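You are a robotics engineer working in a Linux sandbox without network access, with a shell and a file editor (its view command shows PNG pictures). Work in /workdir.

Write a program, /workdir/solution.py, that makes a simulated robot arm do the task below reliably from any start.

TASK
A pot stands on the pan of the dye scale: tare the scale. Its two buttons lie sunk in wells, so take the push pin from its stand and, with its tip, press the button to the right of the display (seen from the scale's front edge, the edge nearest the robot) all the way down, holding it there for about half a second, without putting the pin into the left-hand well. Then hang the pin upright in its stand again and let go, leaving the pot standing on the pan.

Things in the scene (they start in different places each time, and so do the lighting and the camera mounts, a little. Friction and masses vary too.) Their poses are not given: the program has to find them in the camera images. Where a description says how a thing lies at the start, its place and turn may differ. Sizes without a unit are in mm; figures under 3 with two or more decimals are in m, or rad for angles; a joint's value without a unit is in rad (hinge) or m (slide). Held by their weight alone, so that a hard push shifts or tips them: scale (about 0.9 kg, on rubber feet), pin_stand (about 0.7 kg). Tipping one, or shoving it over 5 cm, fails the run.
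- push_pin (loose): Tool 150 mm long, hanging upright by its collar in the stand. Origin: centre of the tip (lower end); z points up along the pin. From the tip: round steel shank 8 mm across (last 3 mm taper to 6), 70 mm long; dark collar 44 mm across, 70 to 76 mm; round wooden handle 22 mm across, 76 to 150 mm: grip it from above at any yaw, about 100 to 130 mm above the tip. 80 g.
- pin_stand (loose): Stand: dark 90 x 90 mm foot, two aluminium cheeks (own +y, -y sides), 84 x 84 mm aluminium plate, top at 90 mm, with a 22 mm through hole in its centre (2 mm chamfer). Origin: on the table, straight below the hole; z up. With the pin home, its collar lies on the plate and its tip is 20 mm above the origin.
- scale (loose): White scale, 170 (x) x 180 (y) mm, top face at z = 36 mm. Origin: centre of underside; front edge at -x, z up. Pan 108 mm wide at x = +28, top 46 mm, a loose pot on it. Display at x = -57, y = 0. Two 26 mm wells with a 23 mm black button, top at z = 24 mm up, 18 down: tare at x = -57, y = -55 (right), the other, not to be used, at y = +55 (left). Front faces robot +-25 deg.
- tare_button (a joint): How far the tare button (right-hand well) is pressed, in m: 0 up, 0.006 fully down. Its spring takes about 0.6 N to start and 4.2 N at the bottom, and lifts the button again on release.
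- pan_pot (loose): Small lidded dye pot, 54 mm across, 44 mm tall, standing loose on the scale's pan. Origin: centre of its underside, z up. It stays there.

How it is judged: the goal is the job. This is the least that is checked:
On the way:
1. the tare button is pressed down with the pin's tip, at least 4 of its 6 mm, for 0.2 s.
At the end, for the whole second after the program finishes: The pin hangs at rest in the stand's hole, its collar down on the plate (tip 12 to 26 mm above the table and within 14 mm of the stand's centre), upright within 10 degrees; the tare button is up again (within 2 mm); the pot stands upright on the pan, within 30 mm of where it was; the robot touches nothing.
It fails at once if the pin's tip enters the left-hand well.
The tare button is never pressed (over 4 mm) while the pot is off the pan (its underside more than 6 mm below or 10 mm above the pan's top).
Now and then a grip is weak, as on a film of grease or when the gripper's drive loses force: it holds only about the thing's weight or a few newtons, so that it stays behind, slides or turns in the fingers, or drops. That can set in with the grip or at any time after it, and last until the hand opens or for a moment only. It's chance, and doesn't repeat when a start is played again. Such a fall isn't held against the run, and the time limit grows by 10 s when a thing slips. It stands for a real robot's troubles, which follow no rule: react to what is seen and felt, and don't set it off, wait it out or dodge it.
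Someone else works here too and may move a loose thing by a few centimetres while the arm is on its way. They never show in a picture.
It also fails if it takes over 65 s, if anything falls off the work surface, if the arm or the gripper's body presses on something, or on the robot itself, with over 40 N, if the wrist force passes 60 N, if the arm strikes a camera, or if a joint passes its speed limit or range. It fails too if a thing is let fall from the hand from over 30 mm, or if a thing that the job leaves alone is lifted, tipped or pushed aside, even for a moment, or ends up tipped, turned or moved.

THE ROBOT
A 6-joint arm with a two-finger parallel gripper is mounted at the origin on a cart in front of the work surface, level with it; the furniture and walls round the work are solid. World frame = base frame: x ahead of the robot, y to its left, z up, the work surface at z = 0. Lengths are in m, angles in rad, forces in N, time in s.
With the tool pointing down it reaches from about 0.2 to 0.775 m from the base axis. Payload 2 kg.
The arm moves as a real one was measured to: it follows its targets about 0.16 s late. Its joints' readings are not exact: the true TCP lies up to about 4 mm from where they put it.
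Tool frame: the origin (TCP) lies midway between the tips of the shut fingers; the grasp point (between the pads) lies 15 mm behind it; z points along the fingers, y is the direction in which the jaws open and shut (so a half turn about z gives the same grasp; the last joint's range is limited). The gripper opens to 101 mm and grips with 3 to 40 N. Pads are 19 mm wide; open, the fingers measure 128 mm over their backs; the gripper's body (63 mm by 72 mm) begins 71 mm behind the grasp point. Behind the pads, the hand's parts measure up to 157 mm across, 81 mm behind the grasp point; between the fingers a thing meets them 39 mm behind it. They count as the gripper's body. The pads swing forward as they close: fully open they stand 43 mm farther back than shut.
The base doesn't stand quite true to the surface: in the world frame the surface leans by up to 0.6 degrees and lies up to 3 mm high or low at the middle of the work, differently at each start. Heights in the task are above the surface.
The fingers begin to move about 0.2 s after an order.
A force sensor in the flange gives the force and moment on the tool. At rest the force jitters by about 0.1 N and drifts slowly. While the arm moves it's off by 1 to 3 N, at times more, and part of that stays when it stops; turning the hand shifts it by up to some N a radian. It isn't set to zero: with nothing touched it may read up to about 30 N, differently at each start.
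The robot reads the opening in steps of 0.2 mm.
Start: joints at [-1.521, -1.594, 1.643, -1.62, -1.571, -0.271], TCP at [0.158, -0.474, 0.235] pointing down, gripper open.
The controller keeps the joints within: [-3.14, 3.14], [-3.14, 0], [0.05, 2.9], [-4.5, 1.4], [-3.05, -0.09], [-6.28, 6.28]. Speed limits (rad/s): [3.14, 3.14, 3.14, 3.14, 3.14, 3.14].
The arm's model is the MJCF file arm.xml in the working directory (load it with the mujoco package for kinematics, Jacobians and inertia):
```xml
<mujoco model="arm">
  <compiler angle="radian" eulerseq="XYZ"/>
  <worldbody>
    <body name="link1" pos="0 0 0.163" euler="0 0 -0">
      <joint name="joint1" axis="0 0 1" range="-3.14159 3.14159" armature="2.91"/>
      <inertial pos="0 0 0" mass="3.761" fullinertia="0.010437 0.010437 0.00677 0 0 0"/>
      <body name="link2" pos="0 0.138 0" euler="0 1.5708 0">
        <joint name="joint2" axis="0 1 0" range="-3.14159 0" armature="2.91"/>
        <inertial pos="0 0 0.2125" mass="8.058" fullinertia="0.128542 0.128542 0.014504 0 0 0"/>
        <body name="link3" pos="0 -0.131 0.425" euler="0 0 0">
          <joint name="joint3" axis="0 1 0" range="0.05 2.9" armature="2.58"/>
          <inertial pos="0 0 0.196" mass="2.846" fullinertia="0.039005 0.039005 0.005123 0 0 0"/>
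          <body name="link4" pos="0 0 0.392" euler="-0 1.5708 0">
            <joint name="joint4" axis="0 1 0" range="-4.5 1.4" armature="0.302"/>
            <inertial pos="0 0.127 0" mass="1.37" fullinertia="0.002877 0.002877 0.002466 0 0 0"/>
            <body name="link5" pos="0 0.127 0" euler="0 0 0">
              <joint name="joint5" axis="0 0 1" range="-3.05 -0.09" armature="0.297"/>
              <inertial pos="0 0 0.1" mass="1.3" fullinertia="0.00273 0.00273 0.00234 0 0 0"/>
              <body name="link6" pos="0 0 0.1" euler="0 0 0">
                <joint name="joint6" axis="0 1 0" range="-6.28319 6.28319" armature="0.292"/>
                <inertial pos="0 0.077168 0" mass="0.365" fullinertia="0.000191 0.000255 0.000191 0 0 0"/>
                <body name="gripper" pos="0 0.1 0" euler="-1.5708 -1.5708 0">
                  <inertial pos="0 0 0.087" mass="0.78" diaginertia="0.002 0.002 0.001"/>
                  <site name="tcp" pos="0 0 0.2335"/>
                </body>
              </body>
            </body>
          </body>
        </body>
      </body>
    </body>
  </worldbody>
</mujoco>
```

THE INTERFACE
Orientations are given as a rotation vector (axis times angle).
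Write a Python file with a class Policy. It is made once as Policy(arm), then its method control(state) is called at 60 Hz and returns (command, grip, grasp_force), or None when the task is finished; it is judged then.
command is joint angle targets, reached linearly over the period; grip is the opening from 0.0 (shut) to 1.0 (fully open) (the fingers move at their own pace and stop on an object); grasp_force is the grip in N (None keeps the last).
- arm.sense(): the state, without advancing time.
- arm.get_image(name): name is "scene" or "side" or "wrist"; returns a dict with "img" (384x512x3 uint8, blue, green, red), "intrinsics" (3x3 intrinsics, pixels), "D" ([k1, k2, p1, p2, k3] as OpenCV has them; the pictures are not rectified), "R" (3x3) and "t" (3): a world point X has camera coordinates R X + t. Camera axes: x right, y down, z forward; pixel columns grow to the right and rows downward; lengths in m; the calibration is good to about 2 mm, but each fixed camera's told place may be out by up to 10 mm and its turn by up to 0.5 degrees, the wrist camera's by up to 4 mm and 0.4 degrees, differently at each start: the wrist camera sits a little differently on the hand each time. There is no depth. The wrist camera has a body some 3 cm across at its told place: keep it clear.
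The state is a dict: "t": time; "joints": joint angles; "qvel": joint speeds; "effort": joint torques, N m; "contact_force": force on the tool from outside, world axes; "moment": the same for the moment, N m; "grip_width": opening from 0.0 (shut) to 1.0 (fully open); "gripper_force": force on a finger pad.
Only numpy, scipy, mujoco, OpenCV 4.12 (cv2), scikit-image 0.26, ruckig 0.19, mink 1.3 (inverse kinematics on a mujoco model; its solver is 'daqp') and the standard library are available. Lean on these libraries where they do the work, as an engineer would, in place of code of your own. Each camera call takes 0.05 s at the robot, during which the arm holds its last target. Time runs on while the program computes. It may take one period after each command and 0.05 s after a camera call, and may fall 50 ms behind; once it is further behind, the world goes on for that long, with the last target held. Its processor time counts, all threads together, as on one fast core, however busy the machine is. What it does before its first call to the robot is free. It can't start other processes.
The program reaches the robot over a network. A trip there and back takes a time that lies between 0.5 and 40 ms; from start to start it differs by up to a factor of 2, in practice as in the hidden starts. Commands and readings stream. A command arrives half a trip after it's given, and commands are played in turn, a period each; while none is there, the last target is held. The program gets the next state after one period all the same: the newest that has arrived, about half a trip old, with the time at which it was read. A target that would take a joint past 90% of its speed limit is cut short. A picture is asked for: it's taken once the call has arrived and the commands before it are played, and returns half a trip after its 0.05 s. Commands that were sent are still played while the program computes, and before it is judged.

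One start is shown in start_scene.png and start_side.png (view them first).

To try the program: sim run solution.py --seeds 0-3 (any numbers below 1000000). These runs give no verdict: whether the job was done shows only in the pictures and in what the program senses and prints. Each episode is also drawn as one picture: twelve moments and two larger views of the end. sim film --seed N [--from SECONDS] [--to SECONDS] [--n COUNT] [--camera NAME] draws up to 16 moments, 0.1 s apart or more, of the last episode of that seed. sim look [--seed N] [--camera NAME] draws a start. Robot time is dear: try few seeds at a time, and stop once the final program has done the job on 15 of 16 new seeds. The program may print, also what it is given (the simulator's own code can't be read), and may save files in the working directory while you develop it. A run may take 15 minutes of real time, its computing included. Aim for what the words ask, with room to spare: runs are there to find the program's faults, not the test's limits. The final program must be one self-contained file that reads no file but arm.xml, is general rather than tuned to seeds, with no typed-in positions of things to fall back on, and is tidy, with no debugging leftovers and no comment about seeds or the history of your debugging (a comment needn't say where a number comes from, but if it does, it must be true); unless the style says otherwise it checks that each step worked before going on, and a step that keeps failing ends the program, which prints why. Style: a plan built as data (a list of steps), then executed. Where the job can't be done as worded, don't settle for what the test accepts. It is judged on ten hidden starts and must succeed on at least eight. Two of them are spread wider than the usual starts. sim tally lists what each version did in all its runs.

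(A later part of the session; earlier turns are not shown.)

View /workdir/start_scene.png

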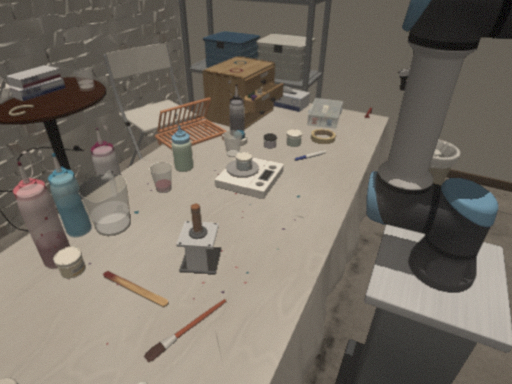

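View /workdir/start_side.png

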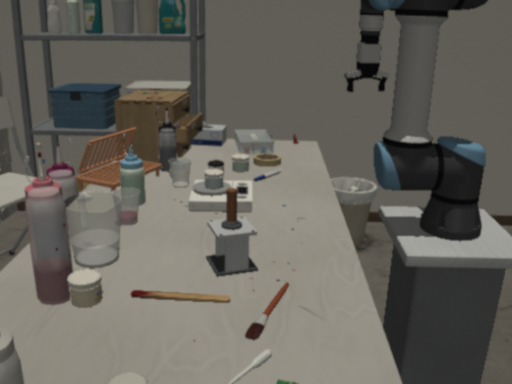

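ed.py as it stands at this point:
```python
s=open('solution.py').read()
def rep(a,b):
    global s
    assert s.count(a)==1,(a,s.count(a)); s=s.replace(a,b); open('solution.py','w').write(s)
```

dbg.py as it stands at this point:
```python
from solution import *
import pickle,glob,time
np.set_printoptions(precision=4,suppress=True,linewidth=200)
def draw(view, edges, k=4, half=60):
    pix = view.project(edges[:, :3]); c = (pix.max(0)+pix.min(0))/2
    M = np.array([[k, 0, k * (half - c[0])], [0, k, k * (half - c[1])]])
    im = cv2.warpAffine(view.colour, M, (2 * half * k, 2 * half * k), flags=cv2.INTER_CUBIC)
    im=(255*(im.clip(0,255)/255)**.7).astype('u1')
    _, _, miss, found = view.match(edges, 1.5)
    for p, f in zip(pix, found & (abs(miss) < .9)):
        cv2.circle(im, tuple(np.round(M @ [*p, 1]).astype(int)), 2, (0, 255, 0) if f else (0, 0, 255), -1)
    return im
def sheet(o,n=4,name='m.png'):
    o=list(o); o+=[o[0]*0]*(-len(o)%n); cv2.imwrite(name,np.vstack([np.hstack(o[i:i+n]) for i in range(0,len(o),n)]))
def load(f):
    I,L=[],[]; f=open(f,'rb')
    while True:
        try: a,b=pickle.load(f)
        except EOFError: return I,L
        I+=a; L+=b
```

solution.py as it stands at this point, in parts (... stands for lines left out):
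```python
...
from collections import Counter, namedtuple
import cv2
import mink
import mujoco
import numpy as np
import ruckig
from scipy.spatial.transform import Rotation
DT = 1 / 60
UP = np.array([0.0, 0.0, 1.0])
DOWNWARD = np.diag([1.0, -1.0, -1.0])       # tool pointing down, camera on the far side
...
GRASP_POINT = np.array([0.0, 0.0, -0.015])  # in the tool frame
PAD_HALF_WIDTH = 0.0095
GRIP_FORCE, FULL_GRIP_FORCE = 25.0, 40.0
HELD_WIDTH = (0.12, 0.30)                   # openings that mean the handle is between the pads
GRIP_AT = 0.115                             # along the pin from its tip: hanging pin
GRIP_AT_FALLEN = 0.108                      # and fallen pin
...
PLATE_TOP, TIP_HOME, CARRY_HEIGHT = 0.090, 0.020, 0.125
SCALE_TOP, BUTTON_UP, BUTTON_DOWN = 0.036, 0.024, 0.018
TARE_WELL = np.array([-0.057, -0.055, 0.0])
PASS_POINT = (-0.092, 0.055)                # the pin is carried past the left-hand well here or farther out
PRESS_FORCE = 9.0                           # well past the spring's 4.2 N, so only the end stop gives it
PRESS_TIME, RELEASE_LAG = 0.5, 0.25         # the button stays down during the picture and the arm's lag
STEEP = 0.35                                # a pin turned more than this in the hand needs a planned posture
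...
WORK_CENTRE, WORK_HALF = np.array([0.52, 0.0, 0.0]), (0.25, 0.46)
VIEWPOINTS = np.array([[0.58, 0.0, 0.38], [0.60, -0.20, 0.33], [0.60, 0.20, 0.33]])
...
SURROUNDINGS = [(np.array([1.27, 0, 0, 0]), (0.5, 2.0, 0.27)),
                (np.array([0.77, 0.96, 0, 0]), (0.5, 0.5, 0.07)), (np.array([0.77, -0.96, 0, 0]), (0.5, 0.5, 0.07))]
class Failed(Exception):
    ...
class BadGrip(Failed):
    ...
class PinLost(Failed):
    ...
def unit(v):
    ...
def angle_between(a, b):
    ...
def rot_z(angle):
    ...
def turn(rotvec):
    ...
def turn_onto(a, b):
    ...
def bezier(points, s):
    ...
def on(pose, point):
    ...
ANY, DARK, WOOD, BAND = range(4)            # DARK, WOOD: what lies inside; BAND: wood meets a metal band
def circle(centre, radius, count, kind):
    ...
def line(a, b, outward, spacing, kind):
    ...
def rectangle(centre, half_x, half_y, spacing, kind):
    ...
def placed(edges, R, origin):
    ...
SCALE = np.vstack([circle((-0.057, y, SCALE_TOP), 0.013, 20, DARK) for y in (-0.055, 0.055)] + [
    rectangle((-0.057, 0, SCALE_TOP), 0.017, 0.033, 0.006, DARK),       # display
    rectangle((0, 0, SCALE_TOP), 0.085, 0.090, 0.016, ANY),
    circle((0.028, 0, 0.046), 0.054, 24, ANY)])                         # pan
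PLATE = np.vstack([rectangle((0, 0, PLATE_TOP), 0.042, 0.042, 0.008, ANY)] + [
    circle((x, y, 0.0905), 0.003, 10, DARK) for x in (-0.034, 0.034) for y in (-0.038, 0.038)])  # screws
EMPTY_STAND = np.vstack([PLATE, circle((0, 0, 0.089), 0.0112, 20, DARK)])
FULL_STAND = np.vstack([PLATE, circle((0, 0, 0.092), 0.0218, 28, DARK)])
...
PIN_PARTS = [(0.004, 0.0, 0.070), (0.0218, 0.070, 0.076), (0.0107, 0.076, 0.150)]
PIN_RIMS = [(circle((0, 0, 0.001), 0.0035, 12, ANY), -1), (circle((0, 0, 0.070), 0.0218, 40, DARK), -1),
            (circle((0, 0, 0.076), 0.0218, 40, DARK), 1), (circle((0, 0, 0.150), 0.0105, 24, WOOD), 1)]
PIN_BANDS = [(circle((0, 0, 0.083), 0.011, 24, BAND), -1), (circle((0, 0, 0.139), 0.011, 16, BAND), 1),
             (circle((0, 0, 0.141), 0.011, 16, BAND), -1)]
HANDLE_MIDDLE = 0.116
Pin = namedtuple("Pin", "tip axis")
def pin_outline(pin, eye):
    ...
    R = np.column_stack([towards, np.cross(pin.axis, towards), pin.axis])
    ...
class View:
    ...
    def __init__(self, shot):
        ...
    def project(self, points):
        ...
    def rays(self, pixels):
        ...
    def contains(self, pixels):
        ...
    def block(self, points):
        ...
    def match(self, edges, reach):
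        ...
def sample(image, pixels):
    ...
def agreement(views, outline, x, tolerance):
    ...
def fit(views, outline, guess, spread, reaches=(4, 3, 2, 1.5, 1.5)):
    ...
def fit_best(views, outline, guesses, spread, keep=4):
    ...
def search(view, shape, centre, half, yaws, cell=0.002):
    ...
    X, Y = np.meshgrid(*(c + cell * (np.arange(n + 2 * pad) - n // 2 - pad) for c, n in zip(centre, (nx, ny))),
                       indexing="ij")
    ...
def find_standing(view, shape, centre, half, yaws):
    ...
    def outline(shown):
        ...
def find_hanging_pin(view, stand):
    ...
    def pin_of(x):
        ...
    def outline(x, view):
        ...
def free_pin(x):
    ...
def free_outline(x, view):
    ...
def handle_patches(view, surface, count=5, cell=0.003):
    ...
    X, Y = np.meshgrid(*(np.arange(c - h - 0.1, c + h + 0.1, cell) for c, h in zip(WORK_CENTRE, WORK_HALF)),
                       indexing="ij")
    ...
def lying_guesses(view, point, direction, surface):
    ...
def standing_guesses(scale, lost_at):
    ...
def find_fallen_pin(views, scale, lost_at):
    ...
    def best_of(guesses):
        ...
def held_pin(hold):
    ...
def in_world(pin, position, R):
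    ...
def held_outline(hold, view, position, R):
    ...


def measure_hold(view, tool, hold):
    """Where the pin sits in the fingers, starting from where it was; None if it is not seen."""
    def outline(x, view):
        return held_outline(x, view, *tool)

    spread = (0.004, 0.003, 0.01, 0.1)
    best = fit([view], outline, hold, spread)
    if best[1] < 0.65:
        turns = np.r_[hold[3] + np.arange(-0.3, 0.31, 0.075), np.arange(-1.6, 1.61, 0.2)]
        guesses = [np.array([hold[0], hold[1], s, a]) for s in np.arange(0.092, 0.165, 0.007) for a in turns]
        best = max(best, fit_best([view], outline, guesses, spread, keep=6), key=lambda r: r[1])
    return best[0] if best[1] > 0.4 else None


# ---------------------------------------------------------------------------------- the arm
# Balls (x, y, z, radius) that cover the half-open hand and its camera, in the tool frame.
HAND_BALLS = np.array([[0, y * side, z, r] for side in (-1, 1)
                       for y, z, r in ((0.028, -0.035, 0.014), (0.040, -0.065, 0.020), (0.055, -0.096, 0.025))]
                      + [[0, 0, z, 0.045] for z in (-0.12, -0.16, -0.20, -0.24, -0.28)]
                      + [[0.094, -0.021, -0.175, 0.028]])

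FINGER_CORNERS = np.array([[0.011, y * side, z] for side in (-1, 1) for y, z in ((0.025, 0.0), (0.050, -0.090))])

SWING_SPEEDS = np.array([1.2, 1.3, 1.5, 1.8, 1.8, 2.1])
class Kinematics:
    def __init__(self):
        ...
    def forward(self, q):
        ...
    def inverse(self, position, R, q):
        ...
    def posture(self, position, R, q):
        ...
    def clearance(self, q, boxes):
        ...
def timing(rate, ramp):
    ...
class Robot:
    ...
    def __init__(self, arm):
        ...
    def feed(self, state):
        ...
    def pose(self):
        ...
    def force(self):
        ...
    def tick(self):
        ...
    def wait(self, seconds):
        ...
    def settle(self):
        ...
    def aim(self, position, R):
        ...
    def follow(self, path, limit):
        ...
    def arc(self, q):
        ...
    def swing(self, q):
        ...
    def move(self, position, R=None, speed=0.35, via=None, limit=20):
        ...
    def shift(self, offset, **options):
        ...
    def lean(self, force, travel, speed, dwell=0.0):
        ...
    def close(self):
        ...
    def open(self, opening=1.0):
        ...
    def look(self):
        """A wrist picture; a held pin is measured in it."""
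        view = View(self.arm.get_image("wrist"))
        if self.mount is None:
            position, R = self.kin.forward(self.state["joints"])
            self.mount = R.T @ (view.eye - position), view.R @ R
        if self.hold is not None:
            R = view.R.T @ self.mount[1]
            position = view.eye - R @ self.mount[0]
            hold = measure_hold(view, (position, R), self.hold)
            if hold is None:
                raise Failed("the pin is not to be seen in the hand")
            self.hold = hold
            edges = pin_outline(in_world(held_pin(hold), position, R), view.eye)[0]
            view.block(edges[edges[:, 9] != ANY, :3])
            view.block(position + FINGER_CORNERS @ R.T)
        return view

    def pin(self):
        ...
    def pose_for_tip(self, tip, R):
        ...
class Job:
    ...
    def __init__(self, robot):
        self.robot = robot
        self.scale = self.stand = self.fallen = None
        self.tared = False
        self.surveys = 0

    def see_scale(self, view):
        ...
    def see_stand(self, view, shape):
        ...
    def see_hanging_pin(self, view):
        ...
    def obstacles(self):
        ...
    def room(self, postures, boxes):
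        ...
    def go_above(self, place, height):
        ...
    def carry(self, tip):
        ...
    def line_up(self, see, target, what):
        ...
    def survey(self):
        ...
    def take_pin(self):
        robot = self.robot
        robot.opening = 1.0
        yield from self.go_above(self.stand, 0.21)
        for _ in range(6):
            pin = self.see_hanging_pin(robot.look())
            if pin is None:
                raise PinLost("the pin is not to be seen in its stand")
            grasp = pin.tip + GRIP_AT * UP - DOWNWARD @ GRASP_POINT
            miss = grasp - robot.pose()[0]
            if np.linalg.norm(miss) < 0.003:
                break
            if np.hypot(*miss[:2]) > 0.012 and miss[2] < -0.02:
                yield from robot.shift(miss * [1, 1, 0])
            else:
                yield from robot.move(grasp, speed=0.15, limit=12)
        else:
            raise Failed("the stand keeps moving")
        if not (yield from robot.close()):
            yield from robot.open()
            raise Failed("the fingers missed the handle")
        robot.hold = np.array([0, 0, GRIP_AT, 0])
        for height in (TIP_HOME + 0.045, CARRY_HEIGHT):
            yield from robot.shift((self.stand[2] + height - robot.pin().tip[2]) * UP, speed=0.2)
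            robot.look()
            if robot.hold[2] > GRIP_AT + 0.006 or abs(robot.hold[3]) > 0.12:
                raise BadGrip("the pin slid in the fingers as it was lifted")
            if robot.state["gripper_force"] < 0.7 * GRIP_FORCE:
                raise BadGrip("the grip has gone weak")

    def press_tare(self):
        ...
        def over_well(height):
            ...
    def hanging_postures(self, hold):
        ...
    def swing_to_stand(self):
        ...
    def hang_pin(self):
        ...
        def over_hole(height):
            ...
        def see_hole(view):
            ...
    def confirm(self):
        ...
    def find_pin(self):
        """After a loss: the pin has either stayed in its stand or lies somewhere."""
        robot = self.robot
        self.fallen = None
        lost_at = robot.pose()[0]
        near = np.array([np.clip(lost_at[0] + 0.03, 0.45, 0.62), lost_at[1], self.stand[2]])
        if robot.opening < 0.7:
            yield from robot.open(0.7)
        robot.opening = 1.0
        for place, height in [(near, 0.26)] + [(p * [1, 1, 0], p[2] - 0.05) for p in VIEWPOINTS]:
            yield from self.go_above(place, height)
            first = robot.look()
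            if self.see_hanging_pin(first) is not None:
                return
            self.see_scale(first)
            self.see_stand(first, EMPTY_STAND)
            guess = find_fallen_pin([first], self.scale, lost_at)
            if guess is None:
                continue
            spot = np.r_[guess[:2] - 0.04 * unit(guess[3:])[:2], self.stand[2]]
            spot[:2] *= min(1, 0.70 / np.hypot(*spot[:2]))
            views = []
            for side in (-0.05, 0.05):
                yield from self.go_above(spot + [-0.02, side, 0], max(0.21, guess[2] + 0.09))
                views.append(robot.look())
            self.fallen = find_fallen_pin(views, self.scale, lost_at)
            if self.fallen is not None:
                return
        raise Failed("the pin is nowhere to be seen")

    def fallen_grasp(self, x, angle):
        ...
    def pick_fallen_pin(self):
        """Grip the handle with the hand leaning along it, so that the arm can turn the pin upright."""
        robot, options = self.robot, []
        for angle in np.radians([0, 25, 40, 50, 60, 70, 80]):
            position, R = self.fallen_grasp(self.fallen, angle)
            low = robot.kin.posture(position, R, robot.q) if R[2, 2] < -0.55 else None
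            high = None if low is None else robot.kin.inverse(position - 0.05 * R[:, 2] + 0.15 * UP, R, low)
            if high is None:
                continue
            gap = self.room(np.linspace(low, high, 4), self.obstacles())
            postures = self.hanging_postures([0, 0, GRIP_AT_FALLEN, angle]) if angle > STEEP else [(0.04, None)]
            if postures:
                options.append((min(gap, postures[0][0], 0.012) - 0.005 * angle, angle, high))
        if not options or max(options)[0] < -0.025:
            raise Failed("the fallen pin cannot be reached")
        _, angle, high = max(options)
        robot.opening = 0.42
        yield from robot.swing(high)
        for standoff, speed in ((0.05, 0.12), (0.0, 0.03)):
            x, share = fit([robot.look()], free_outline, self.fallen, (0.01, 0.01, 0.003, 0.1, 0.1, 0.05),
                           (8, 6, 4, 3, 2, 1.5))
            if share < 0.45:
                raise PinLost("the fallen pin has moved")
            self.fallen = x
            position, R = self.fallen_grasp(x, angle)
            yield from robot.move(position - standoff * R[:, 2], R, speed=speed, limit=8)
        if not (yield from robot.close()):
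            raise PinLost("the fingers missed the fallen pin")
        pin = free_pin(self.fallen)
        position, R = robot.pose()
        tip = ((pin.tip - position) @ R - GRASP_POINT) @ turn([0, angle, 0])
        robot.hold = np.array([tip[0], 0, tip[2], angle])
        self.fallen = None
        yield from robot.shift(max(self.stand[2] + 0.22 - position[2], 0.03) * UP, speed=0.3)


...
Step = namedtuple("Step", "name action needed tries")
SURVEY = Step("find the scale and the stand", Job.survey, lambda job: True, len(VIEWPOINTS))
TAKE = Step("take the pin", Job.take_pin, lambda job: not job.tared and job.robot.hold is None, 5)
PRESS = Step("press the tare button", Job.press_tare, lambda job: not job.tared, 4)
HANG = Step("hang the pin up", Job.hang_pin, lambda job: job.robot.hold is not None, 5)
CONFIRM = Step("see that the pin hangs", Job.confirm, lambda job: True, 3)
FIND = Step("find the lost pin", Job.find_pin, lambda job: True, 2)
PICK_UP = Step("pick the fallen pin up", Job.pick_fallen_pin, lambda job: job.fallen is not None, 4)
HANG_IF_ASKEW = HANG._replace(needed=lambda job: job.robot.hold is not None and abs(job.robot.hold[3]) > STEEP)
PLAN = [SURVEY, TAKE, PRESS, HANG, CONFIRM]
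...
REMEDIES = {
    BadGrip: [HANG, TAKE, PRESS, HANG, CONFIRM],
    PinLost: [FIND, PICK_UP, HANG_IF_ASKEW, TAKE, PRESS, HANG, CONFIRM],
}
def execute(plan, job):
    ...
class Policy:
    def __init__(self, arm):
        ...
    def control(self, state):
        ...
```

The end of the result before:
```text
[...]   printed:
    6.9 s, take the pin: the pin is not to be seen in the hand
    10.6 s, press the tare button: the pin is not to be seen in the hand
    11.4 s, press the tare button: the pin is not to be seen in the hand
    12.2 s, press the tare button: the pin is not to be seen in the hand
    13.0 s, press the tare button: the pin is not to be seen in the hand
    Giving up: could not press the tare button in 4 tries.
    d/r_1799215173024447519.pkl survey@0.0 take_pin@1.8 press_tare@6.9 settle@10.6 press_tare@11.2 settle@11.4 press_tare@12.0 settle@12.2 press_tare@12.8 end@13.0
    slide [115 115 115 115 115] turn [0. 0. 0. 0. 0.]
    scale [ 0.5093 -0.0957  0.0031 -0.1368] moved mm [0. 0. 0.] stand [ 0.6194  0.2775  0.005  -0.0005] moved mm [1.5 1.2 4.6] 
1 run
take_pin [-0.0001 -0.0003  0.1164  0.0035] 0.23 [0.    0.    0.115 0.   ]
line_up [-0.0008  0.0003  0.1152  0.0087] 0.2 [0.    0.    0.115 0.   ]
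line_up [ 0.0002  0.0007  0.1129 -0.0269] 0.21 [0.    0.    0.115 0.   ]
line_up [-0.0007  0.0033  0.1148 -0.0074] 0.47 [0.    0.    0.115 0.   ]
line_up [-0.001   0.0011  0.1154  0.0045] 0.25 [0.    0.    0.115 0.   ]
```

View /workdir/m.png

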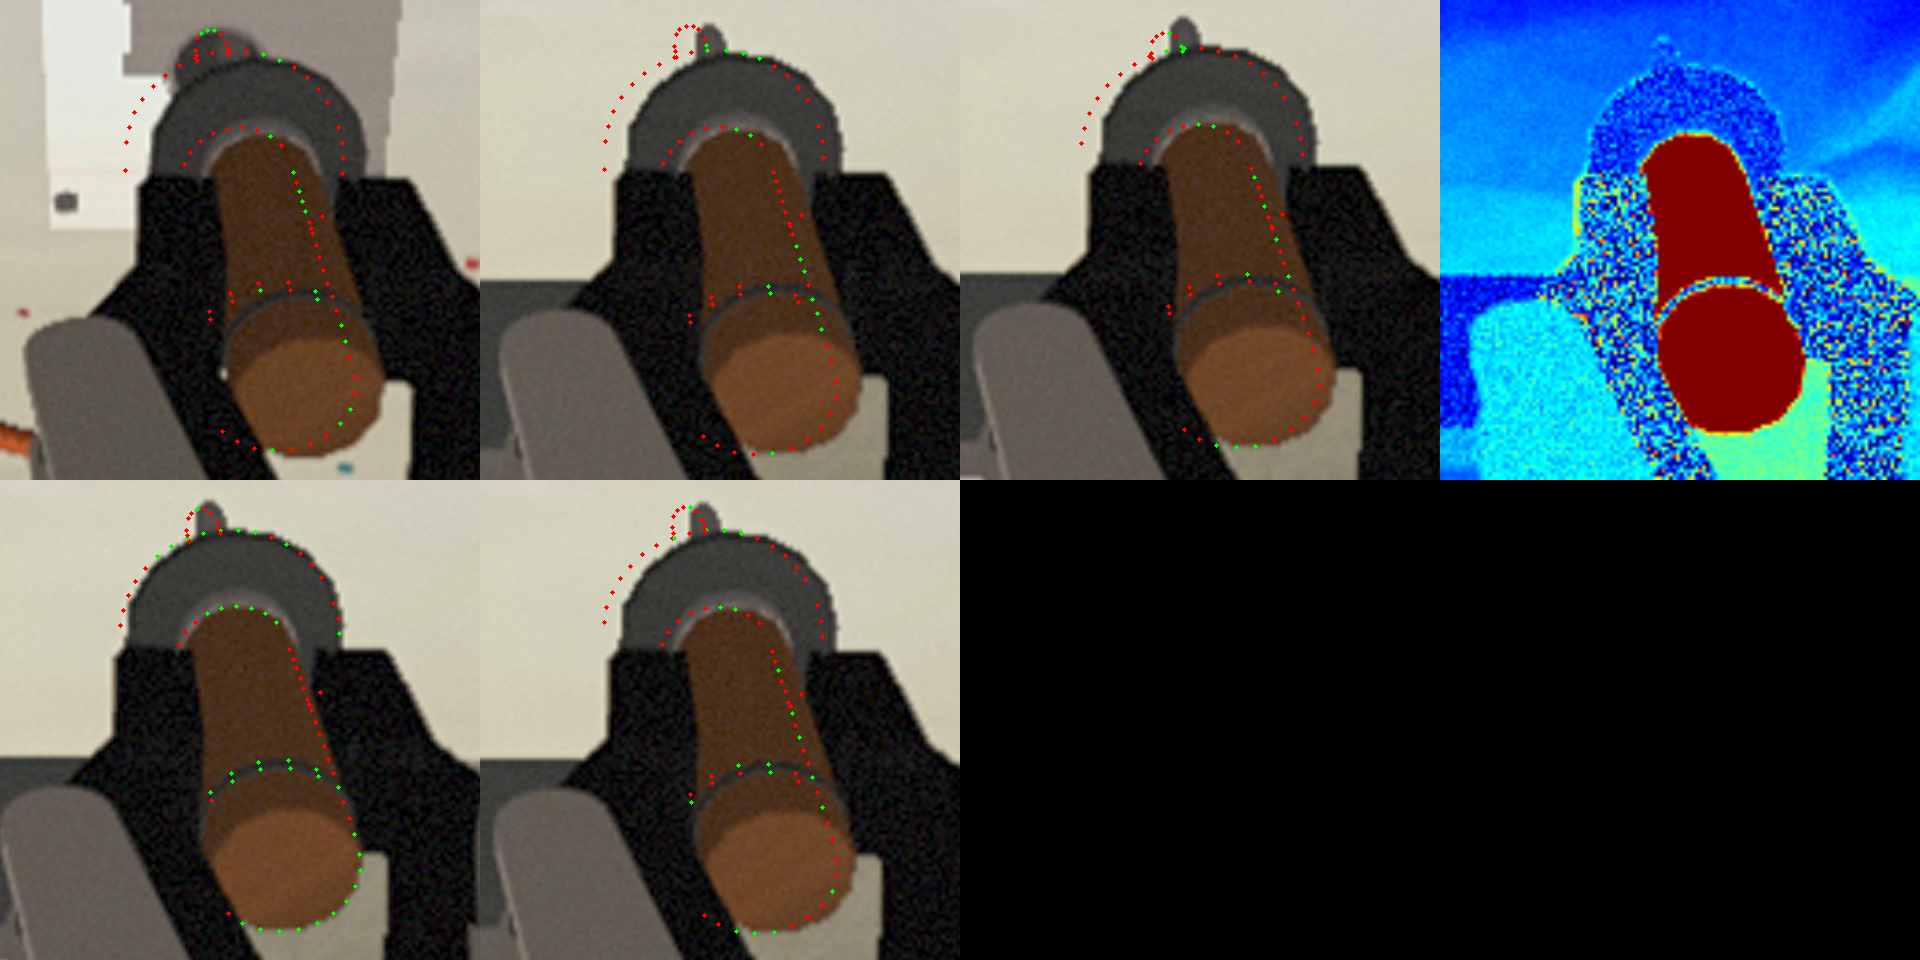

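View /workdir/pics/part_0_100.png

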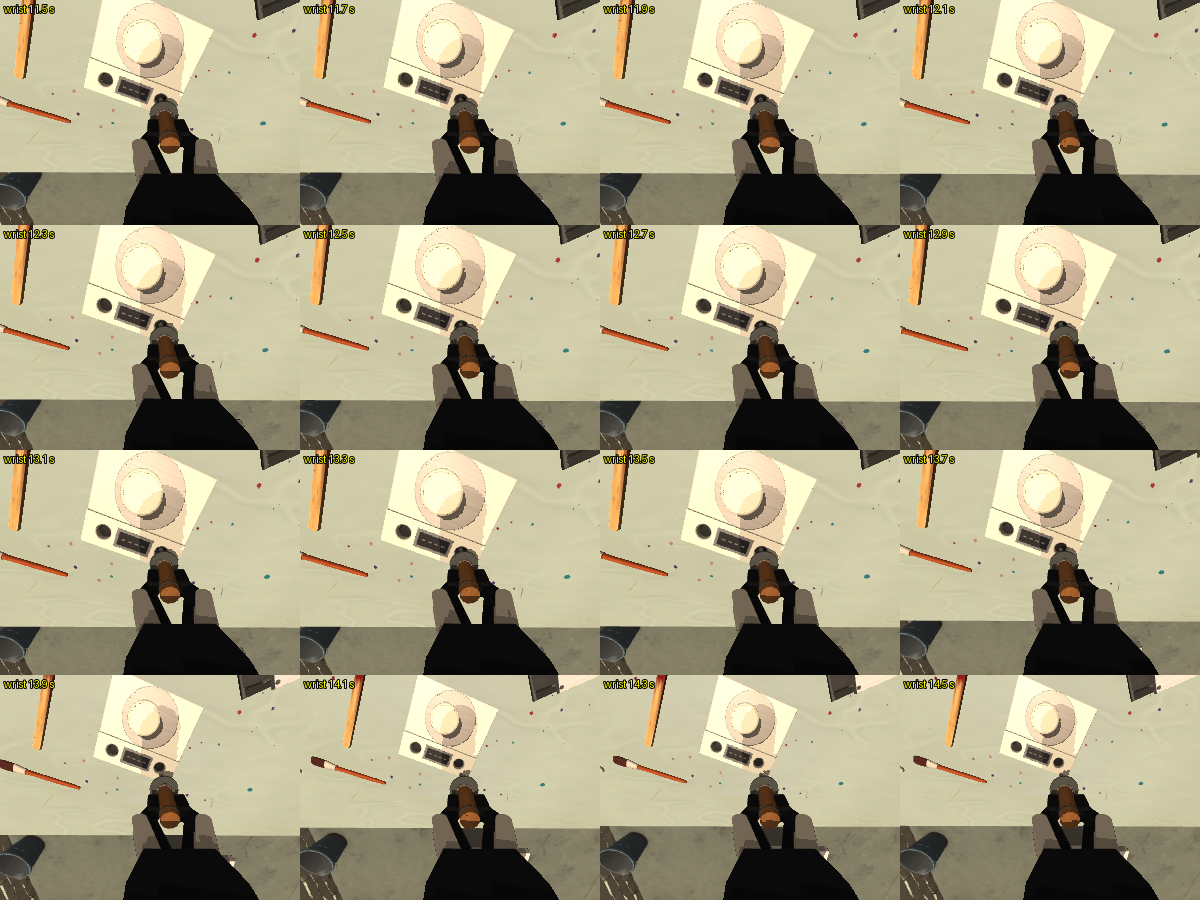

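```bash
cd /workdir; python - <<'E'
from ed import rep,s
a=s.index("    spread = (0.004, 0.003, 0.01, 0.1)"); b=s.index("# ---------------------------------------------------------------------------------- the arm")
rep(s[a:b],'''    spread = (0.004, 0.003, 0.01, 0.1)
    offsets = np.arange(-0.0075, 0.008, 0.0025)     # the camera's mounting error makes the pin seem shifted
    shifted = [hold + [x, y, s, 0] for x in offsets for y in offsets for s in (-0.004, 0.004)]
    turns = np.r_[hold[3] + np.arange(-0.3, 0.31, 0.075), np.arange(-1.6, 1.61, 0.2)]
    slipped = [np.array([hold[0], hold[1], s, a]) for s in np.arange(0.092, 0.165, 0.007) for a in turns]
    best = fit([view], outline, hold, spread)
    for guesses in (shifted, slipped):
        if best[1] < 0.68:
            best = max(best, fit_best([view], outline, guesses, spread, keep=5), key=lambda r: r[1])
    return best[0] if best[1] > 0.4 else None


''')
rep('raise Failed("the pin is not to be seen in the hand")','raise BadGrip("the pin is not to be seen in the hand")')
rep('''        robot.hold = np.array([0, 0, GRIP_AT, 0])
''','''        robot.hold = np.array([0, 0, GRIP_AT, 0])
        robot.look()
        gripped = robot.hold
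''')
rep("if robot.hold[2] > GRIP_AT + 0.006 or abs(robot.hold[3]) > 0.12:","if robot.hold[2] > gripped[2] + 0.006 or abs(robot.hold[3]) > 0.12:")
rep('''        self.fallen = None
        yield from robot.shift(max(''','''        self.fallen = None
        robot.look()
        yield from robot.shift(max(''')
rep('''            x, share = fit([robot.look()], free_outline, self.fallen, (0.01, 0.01, 0.003, 0.1, 0.1, 0.05),
                           (8, 6, 4, 3, 2, 1.5))
''','''            guesses = [self.fallen + [dx, dy, 0, 0, 0, 0] for dx in offsets for dy in offsets]
            x, share = fit_best([robot.look()], free_outline, guesses, (0.01, 0.01, 0.003, 0.1, 0.1, 0.05), keep=3)
''')
rep('''        yield from robot.swing(high)
''','''        yield from robot.swing(high)
        offsets = np.arange(-0.012, 0.013, 0.004)
''')
E
cat > t12.py <<'E'
from dbg import *
rng=np.random.default_rng(0); E=[];bad=0;T=[];S=[]
fs=sorted(glob.glob('d/r_*'))
for f in fs[-18:]:
    I,L=load(f); H=[i for i in I if i['hold'] is not None]
    if not H: continue
    for im in (H[0],H[-1]):
        if im['hold'][2]>.125 or abs(im['hold'][3])>.2: continue
        h0=measure_hold(View(im),im['tcp'],np.array([0,0,.115,0.]))
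        if f==fs[-1]: print('109',h0)
        for k in range(6):
            want=rng.normal(size=3); want*=.006/np.linalg.norm(want)   # total apparent shift of 6 mm
            d=want-[h0[0],h0[1],h0[2]-.116]
            j=dict(im); j['t']=im['t']-im['R']@im['tcp'][1]@d; v=View(j); t=time.process_time()
            h=measure_hold(v,im['tcp'],np.array([0,0,.115,0.])); T.append(time.process_time()-t)
            if h is None: bad+=1; continue
            E.append(np.abs(held_pin(h).tip-held_pin(h0).tip-d)); S.append(agreement([v],lambda x,v:held_outline(x,v,*im['tcp']),h,.9))
print(len(E),bad,np.max(E,0),np.percentile(E,95,axis=0),min(S),max(T))
E
OMP_NUM_THREADS=1 python t12.py
```

```text
Traceback (most recent call last):
  File "/workdir/t12.py", line 13, in <module>
    d=want-[h0[0],h0[1],h0[2]-.116]
            ~~^^^
TypeError: 'NoneType' object is not subscriptable
```

```bash
cd /workdir; sed -i "s/        if f==fs\[-1\]/        if h0 is None: print('none',f,im['who'],im['time'],min(L,key=lambda l:abs(l[0]['t']-im['time']))[0]['grip_width']); continue\n        if f==fs[-1]/" t12.py; OMP_NUM_THREADS=1 python t12.py
```

```text
none d/r_1799214554532464615.pkl hang_pin 15.15 0.2205952380952381
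none d/r_1799214554604780963.pkl line_up 10.725 0.26916666666666667
109 [-0.0027  0.005   0.1184  0.0201]
109 [-0.0029  0.005   0.1185  0.0204]
198 0 [0.0008 0.0006 0.0024] [0.0003 0.0003 0.0013] 0.6746987951807228 0.5548619200000005
```

```bash
cd /workdir; cat > drop.py <<'E'
_Q=Policy
class Policy(_Q):
    t0=None
    def control(s,st):
        r=super().control(st); k=_stack(s.commands)
        if s.t0 is None and k[:2]==['press_tare','carry']: s.t0=st['t']+.45
        if r is not None and s.t0 is not None and s.t0<st['t']<s.t0+.4: return r[0],.27,r[2]
        return r
E
cat solution.py tail.py > dev.py; cat dev.py drop.py > devdrop.py; sim run devdrop.py --seeds 109,44 | grep -v drawn;  sim run solution.py --seeds 200-207 | grep -v "drawn\|printed"
```

```text
seed 109: ran (56.9 s, 1.73 s of it while the program computed)
  peaks (forces smoothed over 0.04 s; joint_speed as a share of its limit): {'wrist_N': 13.97, 'joint_speed': 0.66}
  printed:
    9.3 s, press the tare button: the pin slipped out of the fingers
    Done: the scale is tared and the pin hangs in its stand.
    d/r_1799215284514370191.pkl survey@0.0 take_pin@1.8 press_tare@8.1 find_pin@9.3 pick_fallen_pin@13.3 hang_pin@21.9 take_pin@30.2 press_tare@38.2 hang_pin@46.0 confirm@54.0 end@55.5
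    slide [117 118 119 107 107 107 107 107 106 118 120 121 120 120 120 120 120 120 120 119] turn [0.01 0.02 0.02 0.89 0.87 0.86 0.86 0.86 0.88 0.   0.02 0.03 0.02 0.03 0.01 0.02 0.02 0.02 0.02 0.01]
    scale [ 0.5093 -0.0939  0.0045 -0.1427] moved mm [0.8 1.8 3.5] stand [0.6202 0.2768 0.0048 0.0019] moved mm [ 5.8 10.4  5.3] 
seed 44: ran (69.52 s, 1.56 s of it while the program computed)
  peaks (forces smoothed over 0.04 s; joint_speed as a share of its limit): {'wrist_N': 14.18, 'joint_speed': 0.66}
  printed:
    6.8 s, take the pin: the grip has gone weak
    14.9 s, take the pin: the pin slipped out of the fingers
    23.2 s, press the tare button: the pin slipped out of the fingers
    Done: the scale is tared and the pin hangs in its stand.
    d/r_1799215284616877394.pkl survey@0.0 take_pin@1.9 hang_pin@6.8 take_pin@10.2 find_pin@14.9 take_pin@17.1 press_tare@22.0 find_pin@23.2 pick_fallen_pin@27.4 hang_pin@35.7 take_pin@43.9 press_tare@52.0 hang_pin@59.1 confirm@66.8 end@68.2
    slide [117 117 117 114 117 117 118 119 119 107 107 107 107 107 107 118 118 118 119 119 118 119 119 119 119 117] turn [-0.   -0.    0.   -0.01 -0.01 -0.01 -0.01  0.01  0.01  0.87  0.87  0.86  0.87  0.87  0.87 -0.    0.    0.    0.01  0.   -0.01  0.01  0.    0.01  0.01 -0.  ]
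    scale [0.4582 0.1867 0.0004 0.3708] moved mm [2.3 0.7 1.3] stand [ 0.5998 -0.2272  0.0096  2.9791] moved mm [5.8 5.6 5.6] 
2 run
seed 200: ran (24.13 s, 0.57 s of it while the program computed)
  peaks (forces smoothed over 0.04 s; joint_speed as a share of its limit): {'wrist_N': 13.59, 'joint_speed': 0.38}
    Done: the scale is tared and the pin hangs in its stand.
seed 201: ran (24.81 s, 0.54 s of it while the program computed)
  peaks (forces smoothed over 0.04 s; joint_speed as a share of its limit): {'wrist_N': 13.31, 'joint_speed': 0.38}
    Done: the scale is tared and the pin hangs in its stand.
seed 202: ran (23.67 s, 0.54 s of it while the program computed)
  peaks (forces smoothed over 0.04 s; joint_speed as a share of its limit): {'wrist_N': 14.08, 'joint_speed': 0.38}
    Done: the scale is tared and the pin hangs in its stand.
seed 203: ran (23.15 s, 0.51 s of it while the program computed)
  peaks (forces smoothed over 0.04 s; joint_speed as a share of its limit): {'wrist_N': 12.54, 'joint_speed': 0.38}
    Done: the scale is tared and the pin hangs in its stand.
seed 204: ran (32.13 s, 0.47 s of it while the program computed)
  peaks (forces smoothed over 0.04 s; joint_speed as a share of its limit): {'wrist_N': 15.45, 'joint_speed': 0.38}
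    6.8 s, take the pin: the grip has gone weak
    Done: the scale is tared and the pin hangs in its stand.
seed 205: ran (23.98 s, 0.43 s of it while the program computed)
  peaks (forces smoothed over 0.04 s; joint_speed as a share of its limit): {'wrist_N': 13.81, 'joint_speed': 0.38}
    Done: the scale is tared and the pin hangs in its stand.
seed 206: ran (25.03 s, 0.35 s of it while the program computed)
  peaks (forces smoothed over 0.04 s; joint_speed as a share of its limit): {'wrist_N': 12.83, 'joint_speed': 0.38}
    Done: the scale is tared and the pin hangs in its stand.
seed 207: ran (23.99 s, 0.5 s of it while the program computed)
  peaks (forces smoothed over 0.04 s; joint_speed as a share of its limit): {'wrist_N': 13.54, 'joint_speed': 0.38}
    Done: the scale is tared and the pin hangs in its stand.
8 run
```

```bash
cd /workdir; sim run solution.py --seeds 208-215 | grep -v "drawn\|printed"; python - <<'E'
import cv2,glob,numpy as np
o=[]
for s in range(200,216):
    im=cv2.imread(glob.glob(f'pics/film_*_{s}.png')[0])[675:]
    x=np.hstack([im[40:330,180:470],im[90:380,730:1000]]); cv2.putText(x,str(s),(5,25),0,.8,(0,0,255),2); o.append(x)
cv2.imwrite('m.png',np.vstack([np.hstack(o[i:i+4]) for i in range(0,16,4)]))
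# time on the end stop, from the logged runs
from dbg import *
for f in sorted(glob.glob('d/r_*'))[-2:]:
    I,L=load(f); P=[l for l in L if l[2][:2] in (['press_tare','lean'],['press_tare','shift'])]; i=[k for k,l in enumerate(P) if l[2][1]=='lean'][0]
    f0=P[i][0]['contact_force'][2]; T=[l[0]['t'] for l in P[i:] if l[0]['contact_force'][2]-f0>5]; print('on end stop s',round(T[-1]-T[0],2))
E
sim tally | tail -25; grep -n -i "seed\|debug\|DBG\|pickle" solution.py; awk 'length>120' solution.py
```

View /workdir/m.png

```text
seed 208: ran (24.31 s, 0.42 s of it while the program computed)
  peaks (forces smoothed over 0.04 s; joint_speed as a share of its limit): {'wrist_N': 12.66, 'joint_speed': 0.38}
    Done: the scale is tared and the pin hangs in its stand.
seed 209: ran (23.51 s, 0.51 s of it while the program computed)
  peaks (forces smoothed over 0.04 s; joint_speed as a share of its limit): {'wrist_N': 12.49, 'joint_speed': 0.38}
    Done: the scale is tared and the pin hangs in its stand.
seed 210: ran (42.22 s, 0.92 s of it while the program computed)
  peaks (forces smoothed over 0.04 s; joint_speed as a share of its limit): {'wrist_N': 12.35, 'joint_speed': 0.38}
    7.1 s, take the pin: the grip has gone weak
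    15.1 s, take the pin: the pin slid in the fingers as it was lifted
    Done: the scale is tared and the pin hangs in its stand.
seed 211: ran (24.77 s, 0.44 s of it while the program computed)
  peaks (forces smoothed over 0.04 s; joint_speed as a share of its limit): {'wrist_N': 14.87, 'joint_speed': 0.38}
    Done: the scale is tared and the pin hangs in its stand.
seed 212: ran (27.52 s, 0.58 s of it while the program computed)
  peaks (forces smoothed over 0.04 s; joint_speed as a share of its limit): {'wrist_N': 13.71, 'joint_speed': 0.38}
    Done: the scale is tared and the pin hangs in its stand.
seed 213: ran (26.37 s, 0.37 s of it while the program computed)
  peaks (forces smoothed over 0.04 s; joint_speed as a share of its limit): {'wrist_N': 14.54, 'joint_speed': 0.38}
    Done: the scale is tared and the pin hangs in its stand.
seed 214: ran (24.04 s, 0.47 s of it while the program computed)
  peaks (forces smoothed over 0.04 s; joint_speed as a share of its limit): {'wrist_N': 11.79, 'joint_speed': 0.38}
    Done: the scale is tared and the pin hangs in its stand.
seed 215: ran (24.35 s, 0.45 s of it while the program computed)
  peaks (forces smoothed over 0.04 s; joint_speed as a share of its limit): {'wrist_N': 13.48, 'joint_speed': 0.38}
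    Done: the scale is tared and the pin hangs in its stand.
8 run
on end stop s 0.58
on end stop s 0.55
versions 1-3: 8 runs
version 4, dev.py: 4 runs, on seeds 10-13; peak wrist force 21 N, highest fall 0 mm, largest shift of a thing to be left alone 0 mm
version 5, devdrop.py: 3 runs, on seeds 11,14-15; peak wrist force 15 N, highest fall 66 mm, largest shift of a thing to be left alone 0 mm
version 6, devdrop.py: 4 runs, on seeds 14-17; peak wrist force 19 N, highest fall 340 mm, largest shift of a thing to be left alone 0 mm
version 7, devdrop.py: 4 runs, on seeds 18-21; peak wrist force 14 N, highest fall 67 mm, largest shift of a thing to be left alone 0 mm
version 8, devdrop.py: 4 runs, on seeds 18,20,22-23; peak wrist force 42 N, highest fall 99 mm, largest shift of a thing to be left alone 44 mm
version 9, dev.py: 8 runs, on seeds 30-37; peak wrist force 15 N, highest fall 0 mm, largest shift of a thing to be left alone 0 mm
version 10, devdrop.py: 3 runs, on seeds 40-42; peak wrist force 13 N, highest fall 2 mm, largest shift of a thing to be left alone 0 mm
version 11, devdrop.py: 2 runs, on seeds 40,43; peak wrist force 15 N, highest fall 1 mm, largest shift of a thing to be left alone 0 mm
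version 12, solution.py: 16 runs, on seeds 100-115; peak wrist force 16 N, highest fall 0 mm, largest shift of a thing to be left alone 0 mm
version 13, dev.py: 1 runs, on seeds 109; peak wrist force 4 N, highest fall 0 mm, largest shift of a thing to be left alone 0 mm
version 14, devdrop.py: 2 runs, on seeds 44,109; peak wrist force 14 N, highest fall 228 mm, largest shift of a thing to be left alone 0 mm
version 15, solution.py as it stands: 16 runs, on seeds 200-215; peak wrist force 15 N, highest fall 0 mm, largest shift of a thing to be left alone 0 mm
473:        seed = np.array([np.arctan2(position[1], position[0]) - 0.25, -1.5, 1.7, -1.77, -1.57, q[5]])
474:        q = self.inverse(position, R, seed)
```

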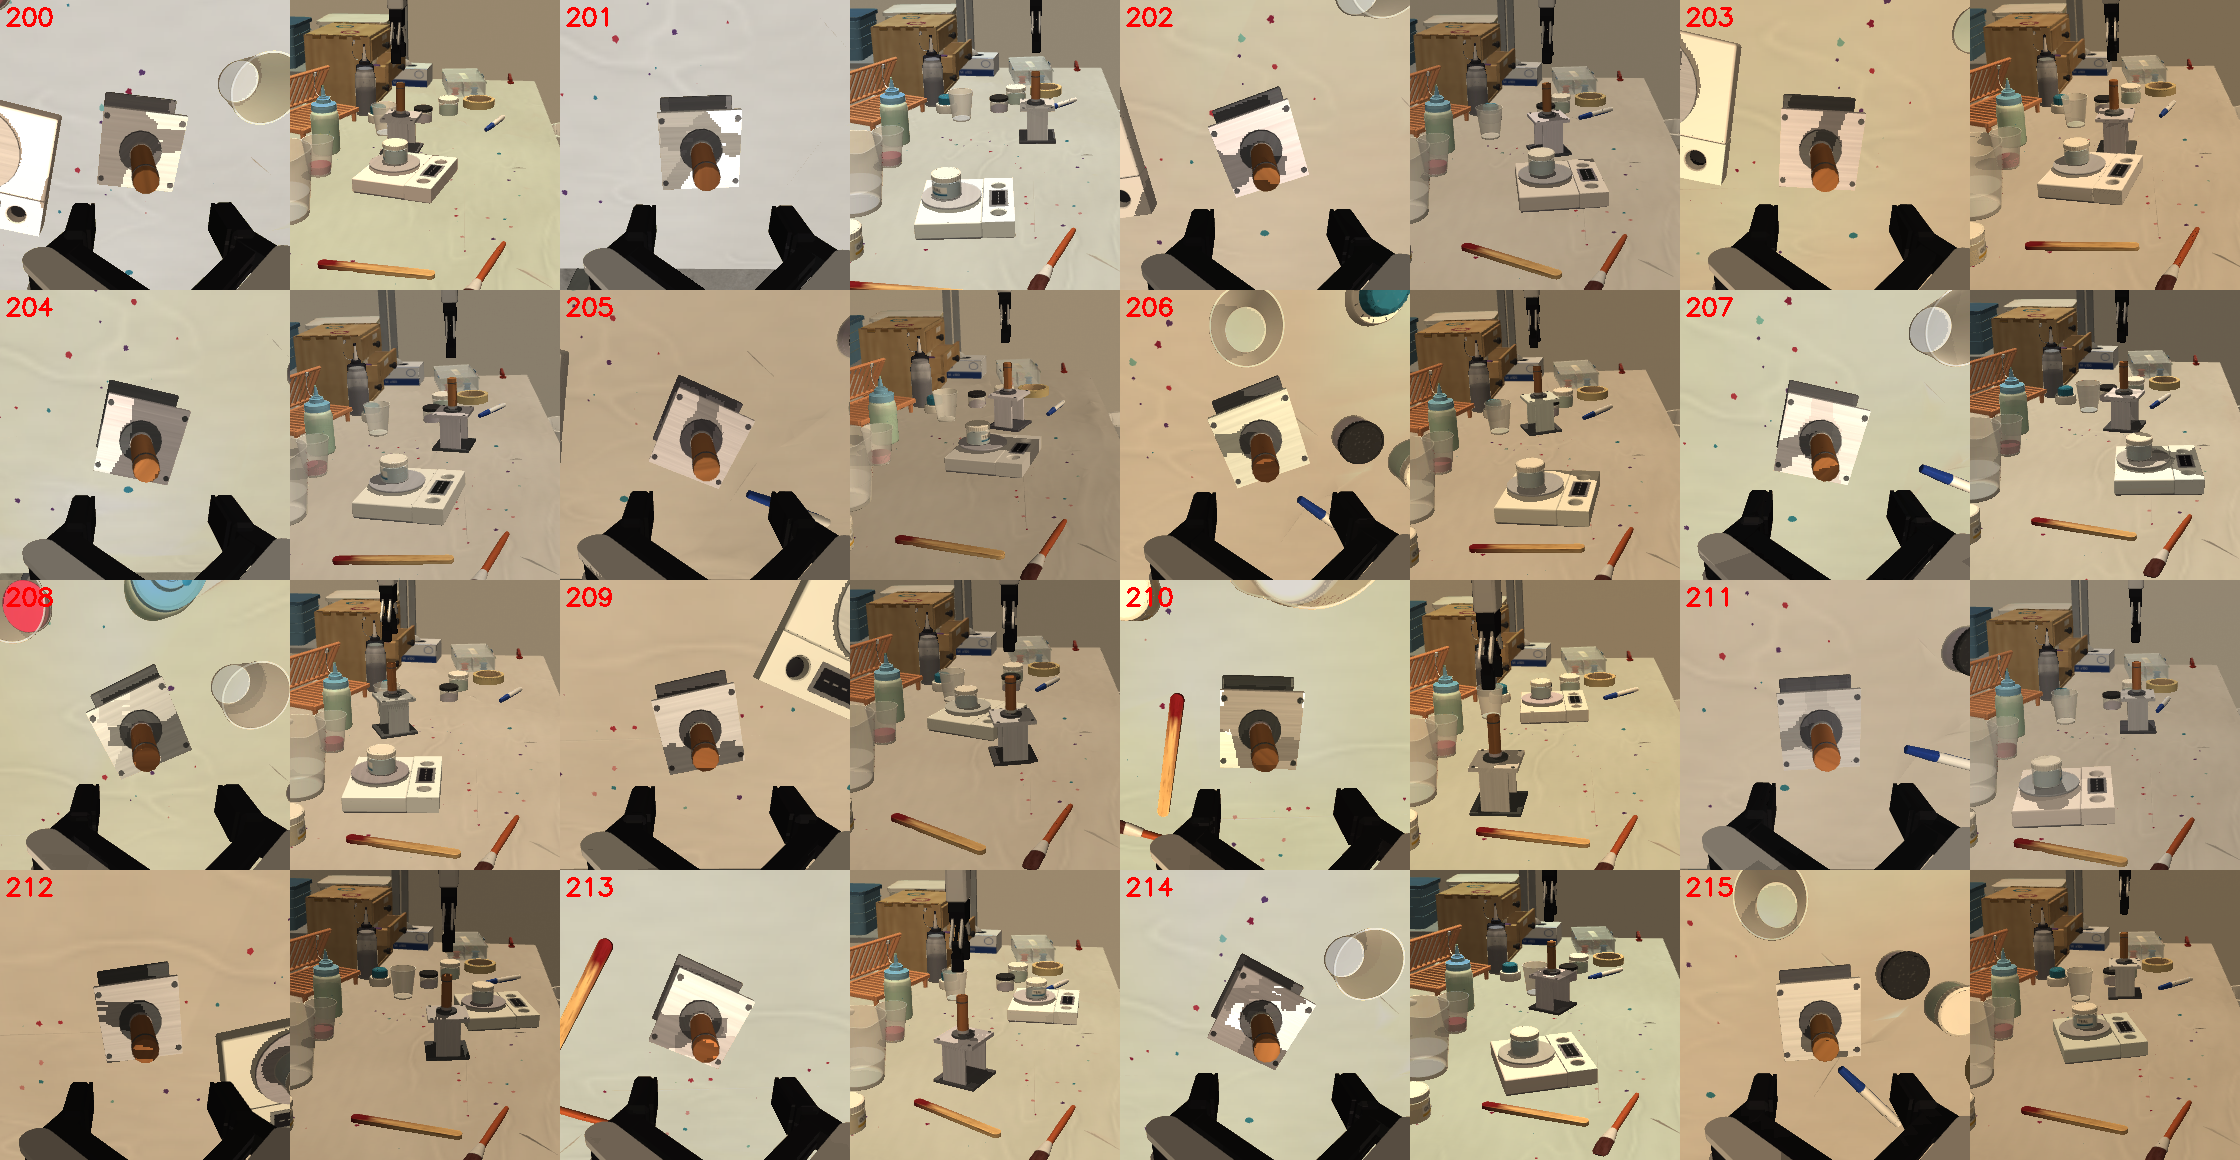

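```bash
cd /workdir; cat > drop.py <<'E'
def lay(job):
    r=job.robot; c=np.array([.39,(job.stand[1]+job.scale[1])/2,job.stand[2]])
    yield from r.move(c+[0,0,.225])
    yield from r.move(c+[0,0,.108],turn([0,.2,0])@DOWNWARD)
    yield from r.lean(2,.02,.008)
    yield from r.open(); yield from r.wait(.7)
    raise PinLost('laid down')
PLAN=[SURVEY,TAKE,PRESS,Step('lay',lay,lambda j:True,2)]
E
cat dev.py drop.py > devlay.py; sim run devlay.py --seeds 14,44,109 | grep -v drawn; sim tally | tail -2
```

```text
seed 14: ran (48.01 s, 1.72 s of it while the program computed)
  peaks (forces smoothed over 0.04 s; joint_speed as a share of its limit): {'wrist_N': 14.06, 'joint_speed': 0.66}
  printed:
    21.7 s, lay: laid down
    Done: the scale is tared and the pin hangs in its stand.
    d/r_1799215645958232674.pkl survey@0.0 take_pin@1.9 press_tare@7.7 lay@16.0 find_pin@21.7 pick_fallen_pin@26.0 hang_pin@35.1 confirm@43.2 end@46.6
    slide [115 116 116 117 116 116 107 107 107 107 107 107] turn [-0.    0.    0.    0.01  0.    0.    1.04  1.04  1.04  1.04  1.02  1.04]
    scale [ 0.4515 -0.241   0.0028  0.2888] moved mm [0.6 1.8 2.7] stand [0.5948 0.1302 0.0037 0.2195] moved mm [0.8 0.7 2.4] 
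seed 44: ran (48.2 s, 1.51 s of it while the program computed)
  peaks (forces smoothed over 0.04 s; joint_speed as a share of its limit): {'wrist_N': 13.47, 'joint_speed': 0.66}
  printed:
    20.6 s, lay: laid down
    Done: the scale is tared and the pin hangs in its stand.
    d/r_1799215645653188899.pkl survey@0.0 take_pin@1.9 press_tare@7.8 lay@14.8 find_pin@20.6 pick_fallen_pin@24.8 hang_pin@33.8 confirm@43.1 end@46.8
    slide [117 118 119 118 118 117 107 107 107 107 107 107 107 107] turn [-0.    0.    0.01  0.01  0.01 -0.01  1.04  1.04  1.04  1.04  1.04  1.04  1.01  1.03]
    scale [ 0.4567  0.1872 -0.0012  0.3782] moved mm [2.4 0.8 1.8] stand [ 0.5991 -0.2274  0.0082  2.979 ] moved mm [ 7.1 10.1  6.4] 
seed 109: ran (49.19 s, 2.77 s of it while the program computed)
  peaks (forces smoothed over 0.04 s; joint_speed as a share of its limit): {'wrist_N': 13.98, 'joint_speed': 0.66}
  printed:
    21.5 s, lay: laid down
    Done: the scale is tared and the pin hangs in its stand.
    d/r_1799215645900272008.pkl survey@0.0 take_pin@1.8 press_tare@8.0 lay@15.9 find_pin@21.5 pick_fallen_pin@25.9 hang_pin@35.3 confirm@44.3 end@47.8
    slide [117 118 119 119 118 117 104 107 107 107 107 107] turn [0.   0.02 0.02 0.02 0.02 0.01 1.06 1.05 1.05 1.05 1.04 1.07]
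    scale [ 0.5106 -0.0939  0.008  -0.1384] moved mm [1.2 2.2 4.8] stand [0.6199 0.2768 0.0045 0.0006] moved mm [8.9 5.7 4.6] 
3 run
version 15, solution.py as it stands: 16 runs, on seeds 200-215; peak wrist force 15 N, highest fall 0 mm, largest shift of a thing to be left alone 0 mm
version 16, devlay.py: 3 runs, on seeds 14,44,109; peak wrist force 14 N, highest fall 43 mm, largest shift of a thing to be left alone 0 mm
```

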